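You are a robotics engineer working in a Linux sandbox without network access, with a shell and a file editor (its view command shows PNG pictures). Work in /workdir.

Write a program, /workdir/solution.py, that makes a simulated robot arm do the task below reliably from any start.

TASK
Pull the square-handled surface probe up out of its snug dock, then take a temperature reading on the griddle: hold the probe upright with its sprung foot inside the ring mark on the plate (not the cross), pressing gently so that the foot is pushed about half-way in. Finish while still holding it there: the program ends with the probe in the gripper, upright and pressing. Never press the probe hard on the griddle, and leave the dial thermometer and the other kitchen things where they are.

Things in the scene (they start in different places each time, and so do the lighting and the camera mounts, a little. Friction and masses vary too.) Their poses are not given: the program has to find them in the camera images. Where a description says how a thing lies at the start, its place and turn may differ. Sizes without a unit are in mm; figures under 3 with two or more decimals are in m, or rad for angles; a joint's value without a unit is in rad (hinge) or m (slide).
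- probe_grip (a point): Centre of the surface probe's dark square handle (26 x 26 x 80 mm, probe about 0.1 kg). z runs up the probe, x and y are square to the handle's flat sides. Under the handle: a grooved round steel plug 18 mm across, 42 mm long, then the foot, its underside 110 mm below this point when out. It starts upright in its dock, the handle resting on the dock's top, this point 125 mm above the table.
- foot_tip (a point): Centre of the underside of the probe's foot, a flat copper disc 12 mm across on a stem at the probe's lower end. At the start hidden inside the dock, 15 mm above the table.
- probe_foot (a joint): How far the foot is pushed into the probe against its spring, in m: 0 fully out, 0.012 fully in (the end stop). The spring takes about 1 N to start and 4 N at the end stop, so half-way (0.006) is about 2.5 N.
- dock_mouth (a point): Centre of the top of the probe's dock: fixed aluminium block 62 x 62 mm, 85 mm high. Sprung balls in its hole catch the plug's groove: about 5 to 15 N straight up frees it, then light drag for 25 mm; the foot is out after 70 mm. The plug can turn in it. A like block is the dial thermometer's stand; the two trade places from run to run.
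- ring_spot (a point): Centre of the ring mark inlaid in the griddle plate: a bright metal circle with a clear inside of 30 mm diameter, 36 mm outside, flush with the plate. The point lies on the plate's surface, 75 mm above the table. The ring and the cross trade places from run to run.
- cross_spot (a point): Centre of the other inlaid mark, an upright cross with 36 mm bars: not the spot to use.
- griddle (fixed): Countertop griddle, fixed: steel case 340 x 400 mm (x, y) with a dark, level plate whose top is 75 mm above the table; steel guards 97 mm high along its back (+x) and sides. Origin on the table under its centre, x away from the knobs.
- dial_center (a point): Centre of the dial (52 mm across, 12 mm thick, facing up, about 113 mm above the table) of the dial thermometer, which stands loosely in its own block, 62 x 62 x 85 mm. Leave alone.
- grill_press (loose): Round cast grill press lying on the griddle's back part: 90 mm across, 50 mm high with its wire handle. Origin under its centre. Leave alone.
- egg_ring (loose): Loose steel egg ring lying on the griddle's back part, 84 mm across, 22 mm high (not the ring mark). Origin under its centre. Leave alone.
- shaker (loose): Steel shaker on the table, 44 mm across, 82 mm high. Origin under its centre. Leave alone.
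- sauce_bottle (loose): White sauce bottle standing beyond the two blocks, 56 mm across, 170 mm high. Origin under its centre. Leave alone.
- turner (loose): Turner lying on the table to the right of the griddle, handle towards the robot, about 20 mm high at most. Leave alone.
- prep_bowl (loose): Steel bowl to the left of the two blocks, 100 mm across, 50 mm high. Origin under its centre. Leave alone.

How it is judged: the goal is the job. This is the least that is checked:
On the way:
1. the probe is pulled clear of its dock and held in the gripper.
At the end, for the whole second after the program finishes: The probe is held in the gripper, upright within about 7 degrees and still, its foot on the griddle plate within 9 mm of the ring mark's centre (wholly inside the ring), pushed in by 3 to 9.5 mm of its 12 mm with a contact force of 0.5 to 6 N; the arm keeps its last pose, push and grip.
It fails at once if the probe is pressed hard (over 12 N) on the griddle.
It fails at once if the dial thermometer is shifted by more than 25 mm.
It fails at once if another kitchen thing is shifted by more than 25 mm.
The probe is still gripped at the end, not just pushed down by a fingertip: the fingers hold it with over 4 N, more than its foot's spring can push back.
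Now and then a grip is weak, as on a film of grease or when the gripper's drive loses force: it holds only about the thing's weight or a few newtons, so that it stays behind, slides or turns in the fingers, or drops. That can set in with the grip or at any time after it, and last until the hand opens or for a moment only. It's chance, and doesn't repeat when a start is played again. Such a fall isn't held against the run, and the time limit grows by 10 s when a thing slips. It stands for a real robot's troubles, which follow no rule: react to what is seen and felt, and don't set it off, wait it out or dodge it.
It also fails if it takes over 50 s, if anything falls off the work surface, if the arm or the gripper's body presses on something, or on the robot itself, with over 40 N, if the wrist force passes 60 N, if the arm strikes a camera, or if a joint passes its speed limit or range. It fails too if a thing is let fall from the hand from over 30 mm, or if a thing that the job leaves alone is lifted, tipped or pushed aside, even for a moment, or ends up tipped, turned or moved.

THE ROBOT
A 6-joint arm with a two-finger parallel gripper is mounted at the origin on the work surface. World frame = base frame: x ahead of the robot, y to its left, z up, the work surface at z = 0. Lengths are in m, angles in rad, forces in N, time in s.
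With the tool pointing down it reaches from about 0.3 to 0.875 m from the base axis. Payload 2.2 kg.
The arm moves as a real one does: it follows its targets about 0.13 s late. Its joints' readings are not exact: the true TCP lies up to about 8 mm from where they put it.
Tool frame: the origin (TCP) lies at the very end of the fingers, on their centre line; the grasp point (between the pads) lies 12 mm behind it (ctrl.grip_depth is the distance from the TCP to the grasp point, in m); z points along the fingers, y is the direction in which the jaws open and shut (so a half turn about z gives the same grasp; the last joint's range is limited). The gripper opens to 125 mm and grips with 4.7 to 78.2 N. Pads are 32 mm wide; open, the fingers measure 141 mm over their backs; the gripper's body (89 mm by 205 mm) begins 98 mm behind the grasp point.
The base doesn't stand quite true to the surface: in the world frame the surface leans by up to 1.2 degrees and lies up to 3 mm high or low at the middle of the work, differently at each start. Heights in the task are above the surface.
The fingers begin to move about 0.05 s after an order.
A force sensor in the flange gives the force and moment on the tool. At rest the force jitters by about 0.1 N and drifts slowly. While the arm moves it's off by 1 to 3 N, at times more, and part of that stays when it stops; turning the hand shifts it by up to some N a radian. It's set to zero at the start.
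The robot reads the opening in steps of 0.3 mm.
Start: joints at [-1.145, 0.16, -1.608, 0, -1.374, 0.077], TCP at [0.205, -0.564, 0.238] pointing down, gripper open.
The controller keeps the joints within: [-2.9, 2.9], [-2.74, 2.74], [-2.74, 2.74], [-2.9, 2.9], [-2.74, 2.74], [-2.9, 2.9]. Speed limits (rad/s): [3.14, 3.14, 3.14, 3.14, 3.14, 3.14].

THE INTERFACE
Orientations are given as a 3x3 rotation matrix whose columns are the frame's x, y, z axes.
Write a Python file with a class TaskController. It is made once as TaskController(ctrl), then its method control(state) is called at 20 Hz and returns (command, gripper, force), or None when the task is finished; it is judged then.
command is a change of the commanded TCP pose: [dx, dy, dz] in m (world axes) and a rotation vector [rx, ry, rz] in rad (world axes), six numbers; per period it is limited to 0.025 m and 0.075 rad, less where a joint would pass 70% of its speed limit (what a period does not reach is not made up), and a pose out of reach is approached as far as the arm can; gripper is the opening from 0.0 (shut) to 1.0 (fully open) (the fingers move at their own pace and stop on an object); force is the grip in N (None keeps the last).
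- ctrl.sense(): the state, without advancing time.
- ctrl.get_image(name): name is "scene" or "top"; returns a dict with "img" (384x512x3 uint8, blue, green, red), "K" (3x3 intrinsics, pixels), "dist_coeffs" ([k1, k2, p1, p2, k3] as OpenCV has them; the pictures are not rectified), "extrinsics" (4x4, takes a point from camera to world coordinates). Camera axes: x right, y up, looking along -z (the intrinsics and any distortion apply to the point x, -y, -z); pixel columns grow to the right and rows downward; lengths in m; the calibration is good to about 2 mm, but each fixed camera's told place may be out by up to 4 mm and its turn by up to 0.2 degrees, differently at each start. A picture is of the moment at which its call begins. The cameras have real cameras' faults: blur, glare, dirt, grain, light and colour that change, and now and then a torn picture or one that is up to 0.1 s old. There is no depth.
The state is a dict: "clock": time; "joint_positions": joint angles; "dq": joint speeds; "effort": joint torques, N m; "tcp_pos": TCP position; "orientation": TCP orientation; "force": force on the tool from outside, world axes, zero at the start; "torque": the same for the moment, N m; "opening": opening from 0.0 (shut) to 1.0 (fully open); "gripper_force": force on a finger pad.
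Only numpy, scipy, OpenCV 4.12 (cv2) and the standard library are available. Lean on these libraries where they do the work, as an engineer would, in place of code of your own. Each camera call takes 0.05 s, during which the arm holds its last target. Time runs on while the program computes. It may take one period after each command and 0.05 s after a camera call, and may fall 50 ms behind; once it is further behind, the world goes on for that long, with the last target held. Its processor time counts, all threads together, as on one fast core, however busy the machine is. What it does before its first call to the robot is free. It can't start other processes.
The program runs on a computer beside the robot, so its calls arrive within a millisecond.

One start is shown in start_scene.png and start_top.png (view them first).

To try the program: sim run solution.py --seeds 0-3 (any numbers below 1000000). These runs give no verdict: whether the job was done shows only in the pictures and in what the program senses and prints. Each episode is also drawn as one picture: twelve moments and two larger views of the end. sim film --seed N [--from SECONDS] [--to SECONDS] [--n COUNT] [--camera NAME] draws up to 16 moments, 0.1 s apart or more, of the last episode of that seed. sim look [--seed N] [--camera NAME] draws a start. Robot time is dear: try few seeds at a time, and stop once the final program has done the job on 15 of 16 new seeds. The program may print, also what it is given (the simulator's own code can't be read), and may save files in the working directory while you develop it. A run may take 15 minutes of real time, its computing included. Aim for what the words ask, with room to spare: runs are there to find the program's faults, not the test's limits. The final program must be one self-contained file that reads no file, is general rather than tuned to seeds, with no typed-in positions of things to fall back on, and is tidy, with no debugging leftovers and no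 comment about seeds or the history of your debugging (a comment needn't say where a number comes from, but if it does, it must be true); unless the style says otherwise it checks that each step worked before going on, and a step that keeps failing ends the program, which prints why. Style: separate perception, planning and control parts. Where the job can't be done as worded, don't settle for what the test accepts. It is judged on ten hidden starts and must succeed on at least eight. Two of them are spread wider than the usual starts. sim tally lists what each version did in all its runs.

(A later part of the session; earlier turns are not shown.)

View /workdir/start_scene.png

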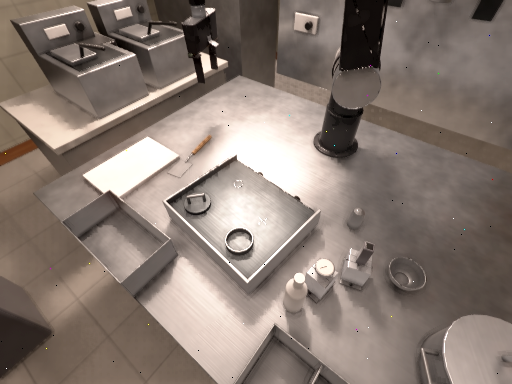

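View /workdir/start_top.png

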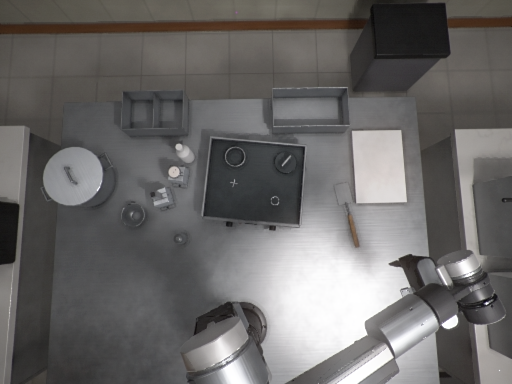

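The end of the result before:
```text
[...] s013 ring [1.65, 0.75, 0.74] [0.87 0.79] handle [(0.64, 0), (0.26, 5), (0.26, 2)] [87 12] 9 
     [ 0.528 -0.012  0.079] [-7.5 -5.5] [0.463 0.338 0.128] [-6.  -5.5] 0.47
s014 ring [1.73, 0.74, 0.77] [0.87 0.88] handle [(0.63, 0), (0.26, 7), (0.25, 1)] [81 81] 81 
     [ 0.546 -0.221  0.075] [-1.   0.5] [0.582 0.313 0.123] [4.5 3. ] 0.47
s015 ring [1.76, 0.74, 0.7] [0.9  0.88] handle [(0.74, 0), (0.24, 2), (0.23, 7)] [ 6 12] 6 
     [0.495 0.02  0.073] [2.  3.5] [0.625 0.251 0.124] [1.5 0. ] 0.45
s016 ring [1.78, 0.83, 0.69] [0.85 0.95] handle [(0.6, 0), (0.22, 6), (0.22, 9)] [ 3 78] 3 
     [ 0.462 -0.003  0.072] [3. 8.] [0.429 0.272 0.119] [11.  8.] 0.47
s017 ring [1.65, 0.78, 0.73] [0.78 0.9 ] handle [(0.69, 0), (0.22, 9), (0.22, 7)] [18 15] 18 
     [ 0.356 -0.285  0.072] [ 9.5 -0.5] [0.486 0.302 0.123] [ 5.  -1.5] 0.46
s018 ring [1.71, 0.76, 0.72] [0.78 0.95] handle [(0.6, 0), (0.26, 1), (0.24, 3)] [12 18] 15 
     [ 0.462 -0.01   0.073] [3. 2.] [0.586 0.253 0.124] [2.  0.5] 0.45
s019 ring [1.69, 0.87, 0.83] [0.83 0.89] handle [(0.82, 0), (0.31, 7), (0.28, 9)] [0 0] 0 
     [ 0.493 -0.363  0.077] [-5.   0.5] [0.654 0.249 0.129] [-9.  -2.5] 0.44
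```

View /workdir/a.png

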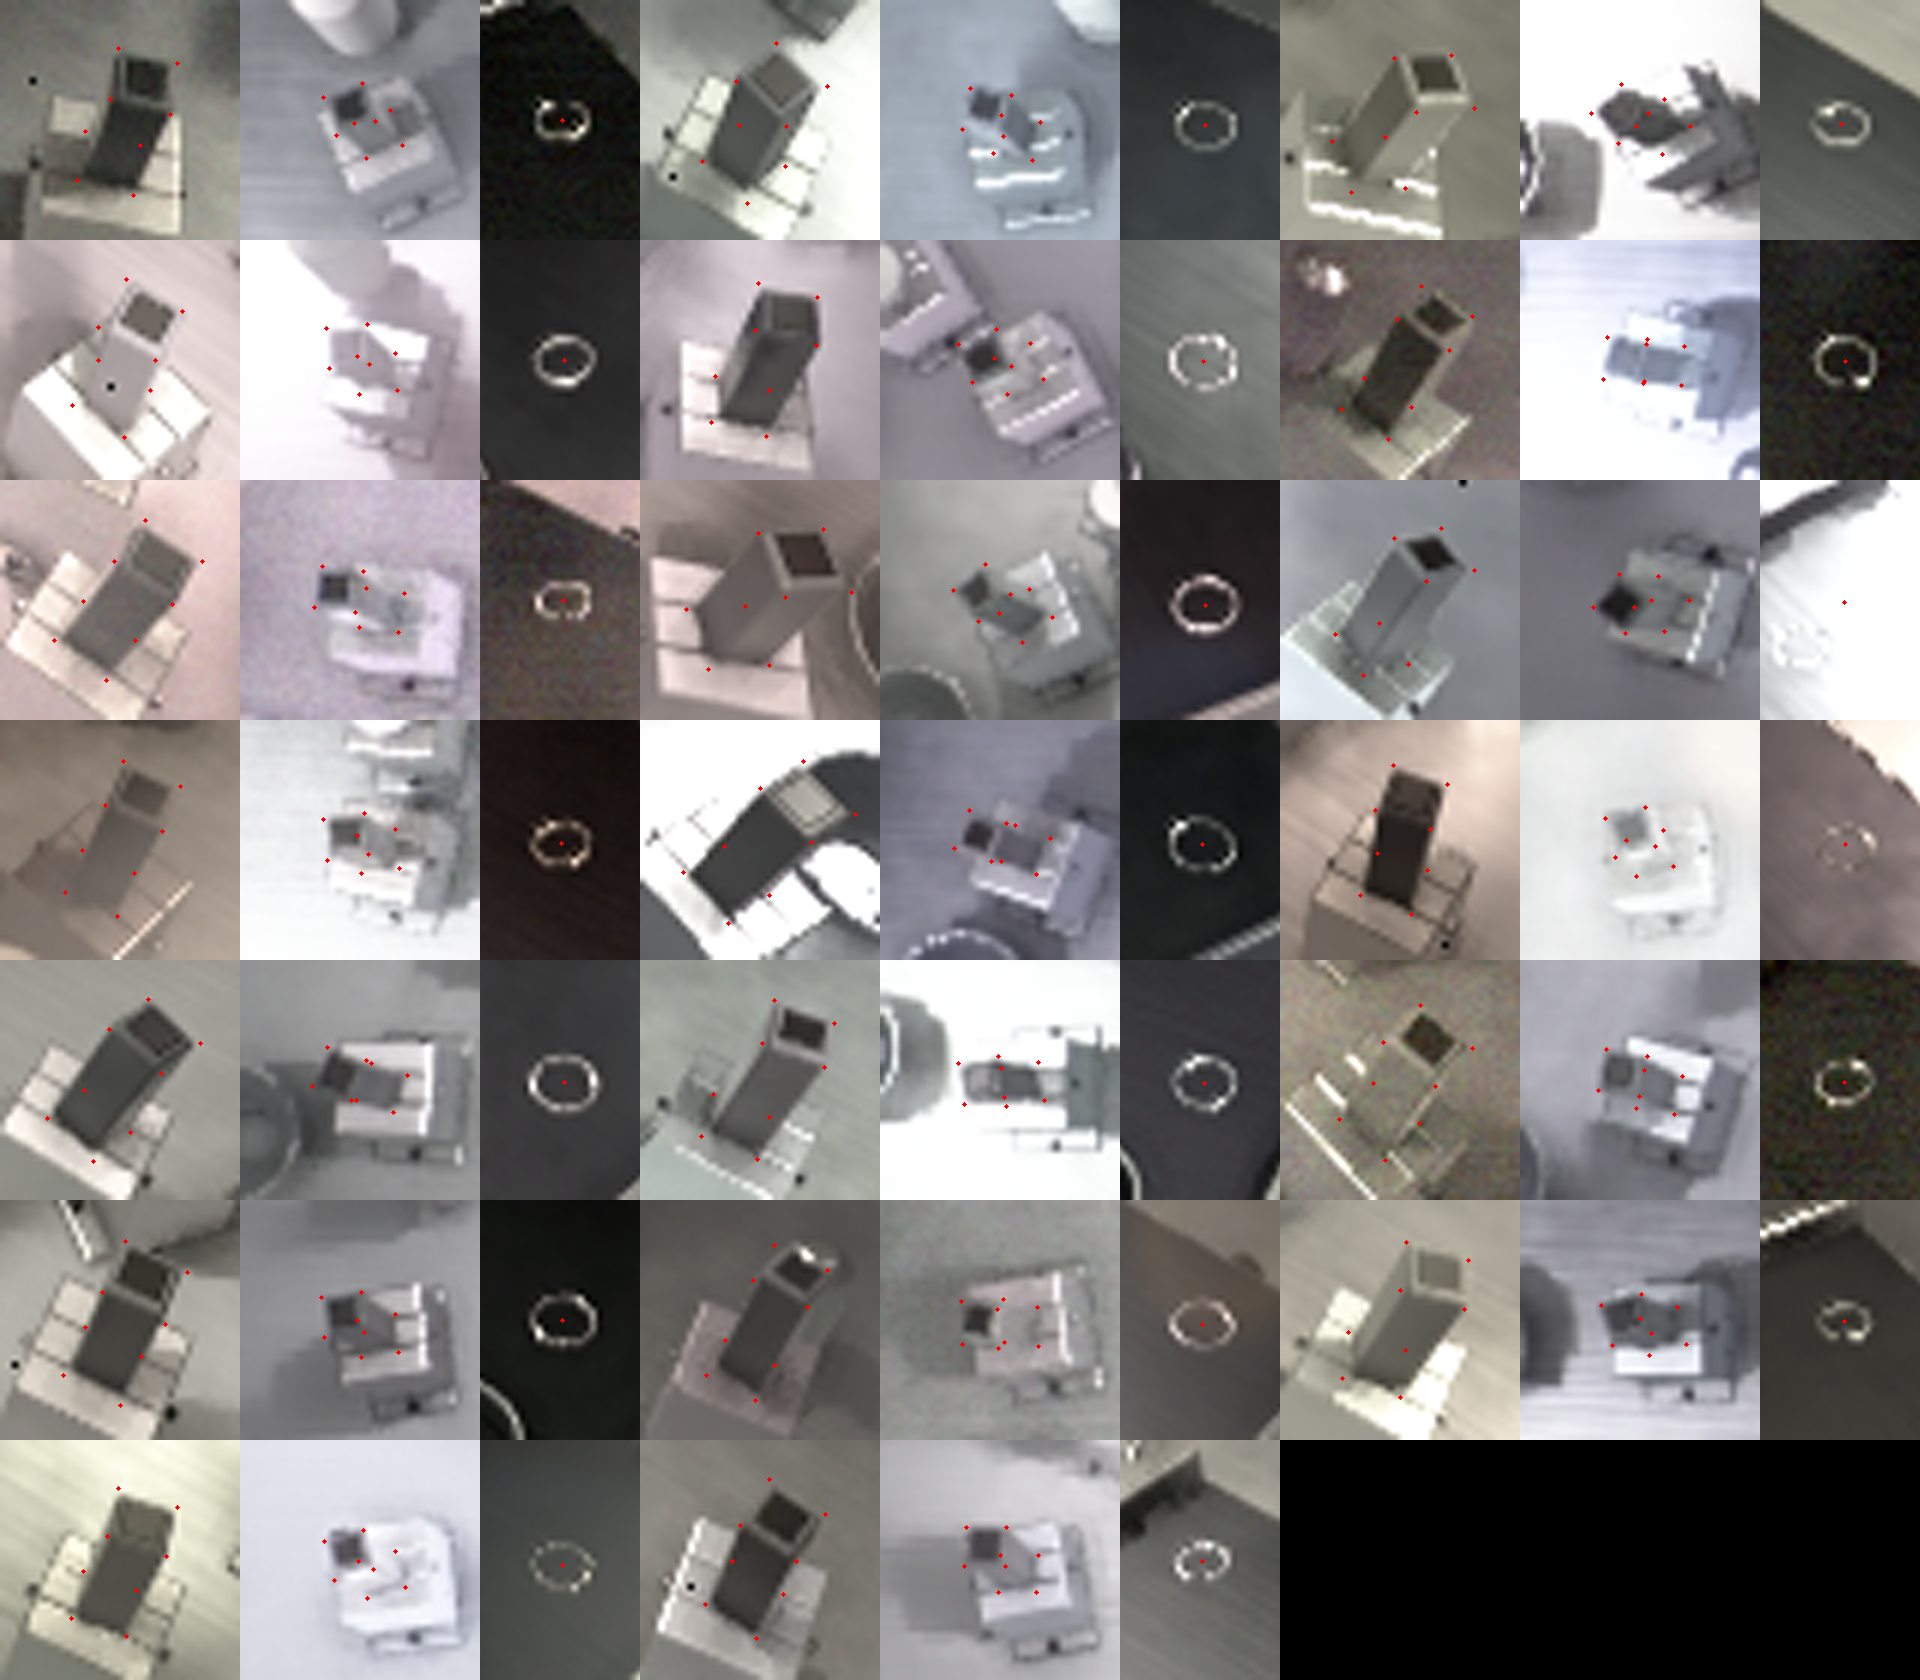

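```bash
cd /workdir; mkdir -p logs; sed 's/^DBG=True/DBG=False/' perc.py > e1.py; cat >> e1.py <<'E'
import pickle
np.set_printoptions(precision=4,suppress=True)
def down(yaw):
    return Rotation.from_rotvec(yaw*UP)*Rotation.from_rotvec([np.pi,0,0])
class TaskController:
    def __init__(s,c):
        s.c=c; s.g=s.run(); s.op=1.0; s.f=10; s.log=[]; s.tag=''; s.im={}; s.cum=np.zeros(3)
    def control(s,st):
        s.s=st
        try: d=next(s.g)
        except StopIteration:
            f='logs/c%d.pkl'%(s.V[1].origin[0]*1e8); pickle.dump((s.log,s.im),open(f,'wb')); print(f); return None
        s.log.append(dict(st,tag=s.tag,cum=s.cum.copy())); s.cum+=d[:3]
        return d,s.op,s.f
    def look(s,k):
        d={'scene':[],'top':[],'st':s.s}
        for i in range(5):
            for n in('scene','top'): d[n].append(s.c.get_image(n))
        s.im[k]=d
        return d
    def wait(s,t):
        for i in range(round(t*20)): yield np.zeros(6)
    def move(s,p,R,T):
        d=np.r_[p-s.s['tcp_pos'],(R*Rotation.from_matrix(s.s['orientation']).inv()).as_rotvec()]
        u=np.linspace(0,1,round(T*20)+1)
        for k in np.diff(u**3*(10-15*u+6*u*u)): yield d*k
        yield from s.wait(.4)
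        print(s.tag,round(s.s['clock'],2),(s.s['tcp_pos']-p)*1e3,s.s['force'])
    def lin(s,d,T):
        for i in range(round(T*20)): yield np.r_[d/T/20,0,0,0]
    def run(s):
        d=s.look('start'); V=s.V=[View(d[n]) for n in('scene','top')]
        r=triangulate(V,find_ring(V)); h,y=find_handle(V); h=triangulate(V,h)
        y=(y+np.pi/4)%(np.pi/2)-np.pi/4; R=down(y); print(r,h,y)
        s.op=.55; s.tag='go'
        yield from s.move(h+UP*.12,R,2.6)
        s.tag='down'; yield from s.move(h-UP*.005,R,1.2)
        s.look('open')
        s.tag='close'; s.op=0; s.f=8; f0=s.s['force'].copy()
        yield from s.wait(1.5)
        print(s.s['opening']*125,s.s['gripper_force'],R.inv().apply(s.s['force']-f0))
        s.tag='centre'; ax=R.apply([0,1,0])
        for i in range(40): yield np.r_[ax*np.clip((s.s['force']-f0)@ax*3e-5,-4e-4,4e-4),0,0,0]
        print(s.s['opening']*125,s.s['gripper_force'],R.inv().apply(s.s['force']-f0))
        s.f=40; s.tag='firm'; yield from s.wait(.6)
        print(s.s['opening']*125,s.s['gripper_force'],R.inv().apply(s.s['force']-f0))
        s.tag='pull'; yield from s.lin(UP*.03,1.5); yield from s.lin(UP*.09,1.2); yield from s.wait(.4)
        s.look('out')
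        s.tag='carry'; yield from s.move(np.r_[r[:2],s.s['tcp_pos'][2]],R,2)
        s.tag='hover'; yield from s.move(r+UP*(.105+.016),R,1)
        s.look('hover'); yield from s.wait(.5); f0=s.s['force'].copy()
        s.tag='press'
        for i in range(150):
            yield np.r_[-UP*.0003,0,0,0]
            if s.s['force'][2]-f0[2]>3.5: break
        s.tag='hold'; yield from s.wait(1); s.look('press')
        s.tag='up'; yield from s.lin(UP*.015,2.5); yield from s.wait(1)
E
cat > run.sh <<'E'
sim run $1 --seeds $2 > o.txt; cat o.txt | grep -v '^ *logs/c'
python3 - <<'F'
import re,os
t=open('o.txt').read()
for b in re.split(r'(?m)^seed ',t)[1:]:
    m=re.search(r'logs/c\d+.pkl',b)
    if m: os.rename(m.group(0),'logs/s%03d.pkl'%int(b.split(':')[0]))
F
E
bash run.sh e1.py 0-2
cat > pl.py <<'E'
import pickle,sys,numpy as np
import matplotlib; matplotlib.use('Agg'); import matplotlib.pyplot as P
E
python3 pl.py; ls pics
```

```text
seed 0: ran (29.37 s, 0.47 s of it while the program computed)
  peaks (forces smoothed over 0.04 s; joint_speed as a share of its limit): {'wrist_N': 9.98, 'joint_speed': 0.35}
  printed:
    [ 0.4502 -0.2238  0.0757] [0.6236 0.2098 0.1274] 0.36651914291880927
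    go 3.98 [-34.5178 -71.2997   4.5177] [-6.465  -4.3473 -0.7765]
    down 5.58 [0.4312 0.5408 0.6125] [-6.1934 -4.2228 -0.3449]
    25.890714971209214 7.985674738883972 [ 0.3762 -0.0342  0.0246]
    25.890714971209214 7.985756546258926 [0.3864 0.038  0.0307]
    25.890714971209214 39.96884644031525 [ 0.3935  0.319  -0.1183]
    carry 16.18 [-0.0629  0.2808 -0.713 ] [-6.3872 -2.9452 -1.4785]
    hover 17.57 [-0.0119 -0.8562  0.4015] [-6.3601 -4.3322 -1.5451]
seed 1: stopped at 4.89 s: the force at the wrist passed 60 N (4.89 s, 0.46 s of it while the program computed)
  peaks (forces smoothed over 0.04 s; joint_speed as a share of its limit): {'wrist_N': 60.06, 'joint_speed': 0.36}
  printed:
    [ 0.461  -0.0352  0.0736] [0.6442 0.246  0.1199] -0.15707963267948966
    go 3.96 [-49.0843 -90.1543   0.1045] [ 1.201   3.9408 -0.7209]
seed 2: stopped at 4.88 s: the force at the wrist passed 60 N (4.88 s, 0.47 s of it while the program computed)
  peaks (forces smoothed over 0.04 s; joint_speed as a share of its limit): {'wrist_N': 61.13, 'joint_speed': 0.44}
  printed:
    [ 0.4188 -0.1493  0.0756] [0.4936 0.3284 0.1266] -0.7853981633974483
    go 3.97 [ -32.6587 -110.1385    7.0985] [-0.3145 -0.1486  0.1768]
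seed 0 drawn, picture: /workdir/pics/film_23_0.png
seed 1 drawn, picture: /workdir/pics/film_23_1.png
seed 2 drawn, picture: /workdir/pics/film_23_2.png
3 run
film_23_0.png
film_23_1.png
film_23_2.png
Traceback (most recent call last):
  File "/workdir/pl.py", line 2, in <module>
    import matplotlib; matplotlib.use('Agg'); import matplotlib.pyplot as P
    ^^^^^^^^^^^^^^^^^
ModuleNotFoundError: No module named 'matplotlib'
```

```bash
cd /workdir; cat > pl.py <<'E'
import pickle,sys,numpy as np,cv2
def plot(t,series,W=1700,H=170,tags=None):
    out=[]
    for name,Y in series:
        Y=np.array(Y,float).reshape(len(t),-1); im=np.full((H,W,3),255,np.uint8); lo,hi=Y.min(),Y.max()+1e-9
        X=(t-t[0])/(t[-1]-t[0])*(W-1)
        for s in range(int(t[0])+1,int(t[-1])+1):
            x=int((s-t[0])/(t[-1]-t[0])*(W-1)); cv2.line(im,(x,0),(x,H),(225,225,225)); cv2.putText(im,str(s),(x,H-3),0,.35,(0,0,0))
        for k in range(Y.shape[1]): cv2.polylines(im,[np.c_[X,H-12-(Y[:,k]-lo)/(hi-lo)*(H-24)].astype(np.int32)],False,[(0,0,255),(0,150,0),(255,0,0)][k],1,cv2.LINE_AA)
        cv2.putText(im,'%s [%.4g, %.4g]'%(name,lo,hi),(5,14),0,.5,(0,0,0)); im[-1]=0; out.append(im)
    return np.vstack(out)
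if __name__=='__main__':
    L=pickle.load(open(sys.argv[1],'rb'))[0]
    a,b=(float(sys.argv[2]),float(sys.argv[3])) if len(sys.argv)>2 else (0,99)
    L=[l for l in L if a<=l['clock']<=b]; g=lambda k:np.array([l[k] for l in L])
    cv2.imwrite('p.png',plot(g('clock'),[('xy',g('tcp_pos')[:,:2]-g('tcp_pos')[0,:2]),('z',g('tcp_pos')[:,2]),('fxy',g('force')[:,:2]),('fz',g('force')[:,2]),('tq',g('torque')),('open',g('opening')*125),('gf',g('gripper_force'))]))
E
python3 pl.py logs/s000.pkl; python3 - <<'E'
import pickle,numpy as np,cv2
np.set_printoptions(precision=3,suppress=True)
L,I=pickle.load(open('logs/s000.pkl','rb'))
for l in [l for l in L if l['tag'] in('press','hold','up')][::3]: print(l['tag'],round(l['clock'],2),l['tcp_pos']*1e3,round(l['cum'][2]*1e3,2),l['force'])
R=[]
for k in('open','out','hover','press'):
    a=np.median([c['img'] for c in I[k]['scene']],0)[100:300,190:390];b=np.median([c['img'] for c in I[k]['top']],0)[100:300,130:330]
    R.append(cv2.resize((255*(np.vstack([a,b])/255)**.6).astype(np.uint8),None,fx=2.5,fy=2.5,interpolation=cv2.INTER_CUBIC))
cv2.imwrite('a.png',np.hstack(R))
E
```

View /workdir/p.png

View /workdir/a.png

View /workdir/pics/film_23_0.png

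```text
press 18.57 [ 449.895 -224.394  196.669] -40.53 [-6.207 -4.165 -1.228]
press 18.73 [ 450.049 -224.484  196.569] -41.43 [-6.371 -4.167 -1.416]
press 18.88 [ 449.871 -224.396  195.525] -42.33 [-6.088 -4.146 -1.604]
press 19.02 [ 449.897 -224.377  194.663] -43.23 [-5.716 -4.61  -1.495]
press 19.18 [ 449.97  -224.33   193.791] -44.13 [-5.888 -3.787 -1.258]
press 19.32 [ 449.952 -224.338  192.903] -45.03 [-5.988 -3.879 -1.572]
press 19.48 [ 449.976 -224.312  192.024] -45.93 [-6.062 -3.895 -1.585]
press 19.62 [ 449.991 -224.323  191.125] -46.83 [-5.463 -3.237 -1.064]
press 19.77 [ 449.997 -224.32   190.217] -47.73 [-5.846 -3.502 -0.742]
press 19.93 [ 449.976 -224.301  189.312] -48.63 [-5.83  -3.71  -0.652]
press 20.07 [ 449.975 -224.316  188.407] -49.53 [-5.702 -3.128 -0.803]
press 20.23 [ 449.995 -224.339  187.534] -50.43 [-6.201 -3.404 -0.947]
press 20.38 [ 449.979 -224.359  186.637] -51.33 [-5.91  -4.097 -0.996]
press 20.52 [ 449.961 -224.347  185.7  ] -52.23 [-5.413 -4.17  -1.045]
press 20.68 [ 449.971 -224.317  184.806] -53.13 [-5.236 -3.822 -1.443]
press 20.82 [ 450.003 -224.36   183.929] -54.03 [-5.865 -3.934 -0.786]
press 20.98 [ 449.985 -224.34   183.023] -54.93 [-5.809 -3.788 -1.251]
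press 21.12 [ 449.981 -224.339  182.101] -55.83 [-6.044 -3.69  -0.911]
press 21.27 [ 449.94  -224.318  181.169] -56.73 [-5.972 -3.421 -0.549]
press 21.43 [ 449.976 -224.349  180.332] -57.63 [-5.764 -3.098 -0.684]
press 21.57 [ 449.982 -224.33   179.406] -58.53 [-5.883 -3.098 -1.231]
press 21.73 [ 450.018 -224.389  178.736] -59.43 [-6.028 -3.258  0.033]
press 21.88 [ 450.138 -224.421  177.866] -60.33 [-6.013 -3.603  0.153]
press 22.02 [ 450.125 -224.441  176.941] -61.23 [-6.126 -3.29   0.674]
press 22.18 [ 450.108 -224.438  175.966] -62.13 [-6.175 -3.586  0.803]
press 22.32 [ 450.098 -224.437  175.05 ] -63.03 [-5.939 -3.287  0.861]
press 22.48 [ 450.114 -224.415  174.153] -63.93 [-5.708 -3.291  1.274]
press 22.62 [ 450.068 -224.435  173.241] -64.83 [-5.98  -3.748  1.33 ]
press 22.77 [ 450.085 -224.406  172.353] -65.73 [-5.664 -3.737  1.265]
press 22.93 [ 450.073 -224.392  171.422] -66.63 [-5.757 -3.194  2.102]
hold 23.07 [ 450.069 -224.426  170.538] -67.53 [-5.797 -4.303  2.607]
hold 23.23 [ 450.041 -224.42   169.833] -67.53 [-6.175 -3.516  2.263]
hold 23.38 [ 450.063 -224.391  169.802] -67.53 [-6.029 -3.576  2.263]
hold 23.52 [ 450.064 -224.418  169.803] -67.53 [-5.989 -3.653  2.511]
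hold 23.68 [ 450.031 -224.41   169.756] -67.53 [-6.009 -3.969  2.516]
hold 23.82 [ 450.037 -224.418  169.765] -67.53 [-5.755 -3.757  2.523]
hold 23.98 [ 450.033 -224.41   169.776] -67.53 [-5.961 -3.937  2.309]
up 24.62 [ 450.023 -224.406  169.74 ] -67.23 [-5.608 -3.976  2.37 ]
up 24.77 [ 450.018 -224.426  169.707] -66.33 [-5.916 -3.794  2.443]
up 24.93 [ 449.513 -224.272  169.798] -65.43 [-5.895 -3.98   2.247]
up 25.07 [ 448.851 -224.004  170.476] -64.53 [-5.665 -4.074  1.504]
up 25.23 [ 448.927 -223.985  172.048] -63.63 [-6.383 -3.871  0.83 ]
up 25.38 [ 449.495 -224.222  173.379] -62.73 [-6.284 -3.719  0.802]
up 25.52 [ 449.678 -224.296  174.447] -61.83 [-6.215 -3.709  0.594]
up 25.68 [ 449.779 -224.34   175.436] -60.93 [-6.277 -3.735  0.567]
up 25.82 [ 449.865 -224.332  176.398] -60.03 [-6.527 -3.829  0.484]
up 25.98 [ 449.875 -224.343  177.302] -59.13 [-6.572 -3.892  0.588]
up 26.12 [ 449.916 -224.369  178.23 ] -58.23 [-5.897 -3.957  0.249]
up 26.27 [ 449.976 -224.332  179.022] -57.33 [-6.112 -4.207 -1.661]
up 26.43 [ 449.84  -224.259  179.849] -56.43 [-6.334 -4.546 -1.789]
up 26.57 [ 449.941 -224.321  180.923] -55.53 [-6.337 -4.31  -1.729]
up 26.73 [ 449.953 -224.292  181.862] -54.63 [-6.487 -4.393 -1.977]
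up 26.88 [ 449.965 -224.329  182.81 ] -53.73 [-6.452 -4.573 -1.999]
up 27.02 [ 449.918 -224.326  183.684] -52.83 [-6.133 -4.288 -2.017]
up 27.18 [ 449.985 -224.343  184.565] -52.53 [-5.924 -3.91  -1.96 ]
up 27.32 [ 449.969 -224.322  184.699] -52.53 [-5.546 -3.599 -2.18 ]
up 27.48 [ 449.933 -224.46   184.742] -52.53 [-5.851 -3.491 -1.965]
up 27.62 [ 449.969 -224.425  184.776] -52.53 [-5.654 -3.657 -1.903]
up 27.77 [ 449.925 -224.397  184.721] -52.53 [-5.873 -3.633 -2.061]
up 27.93 [ 449.914 -224.414  184.755] -52.53 [-6.022 -3.667 -1.946]
```

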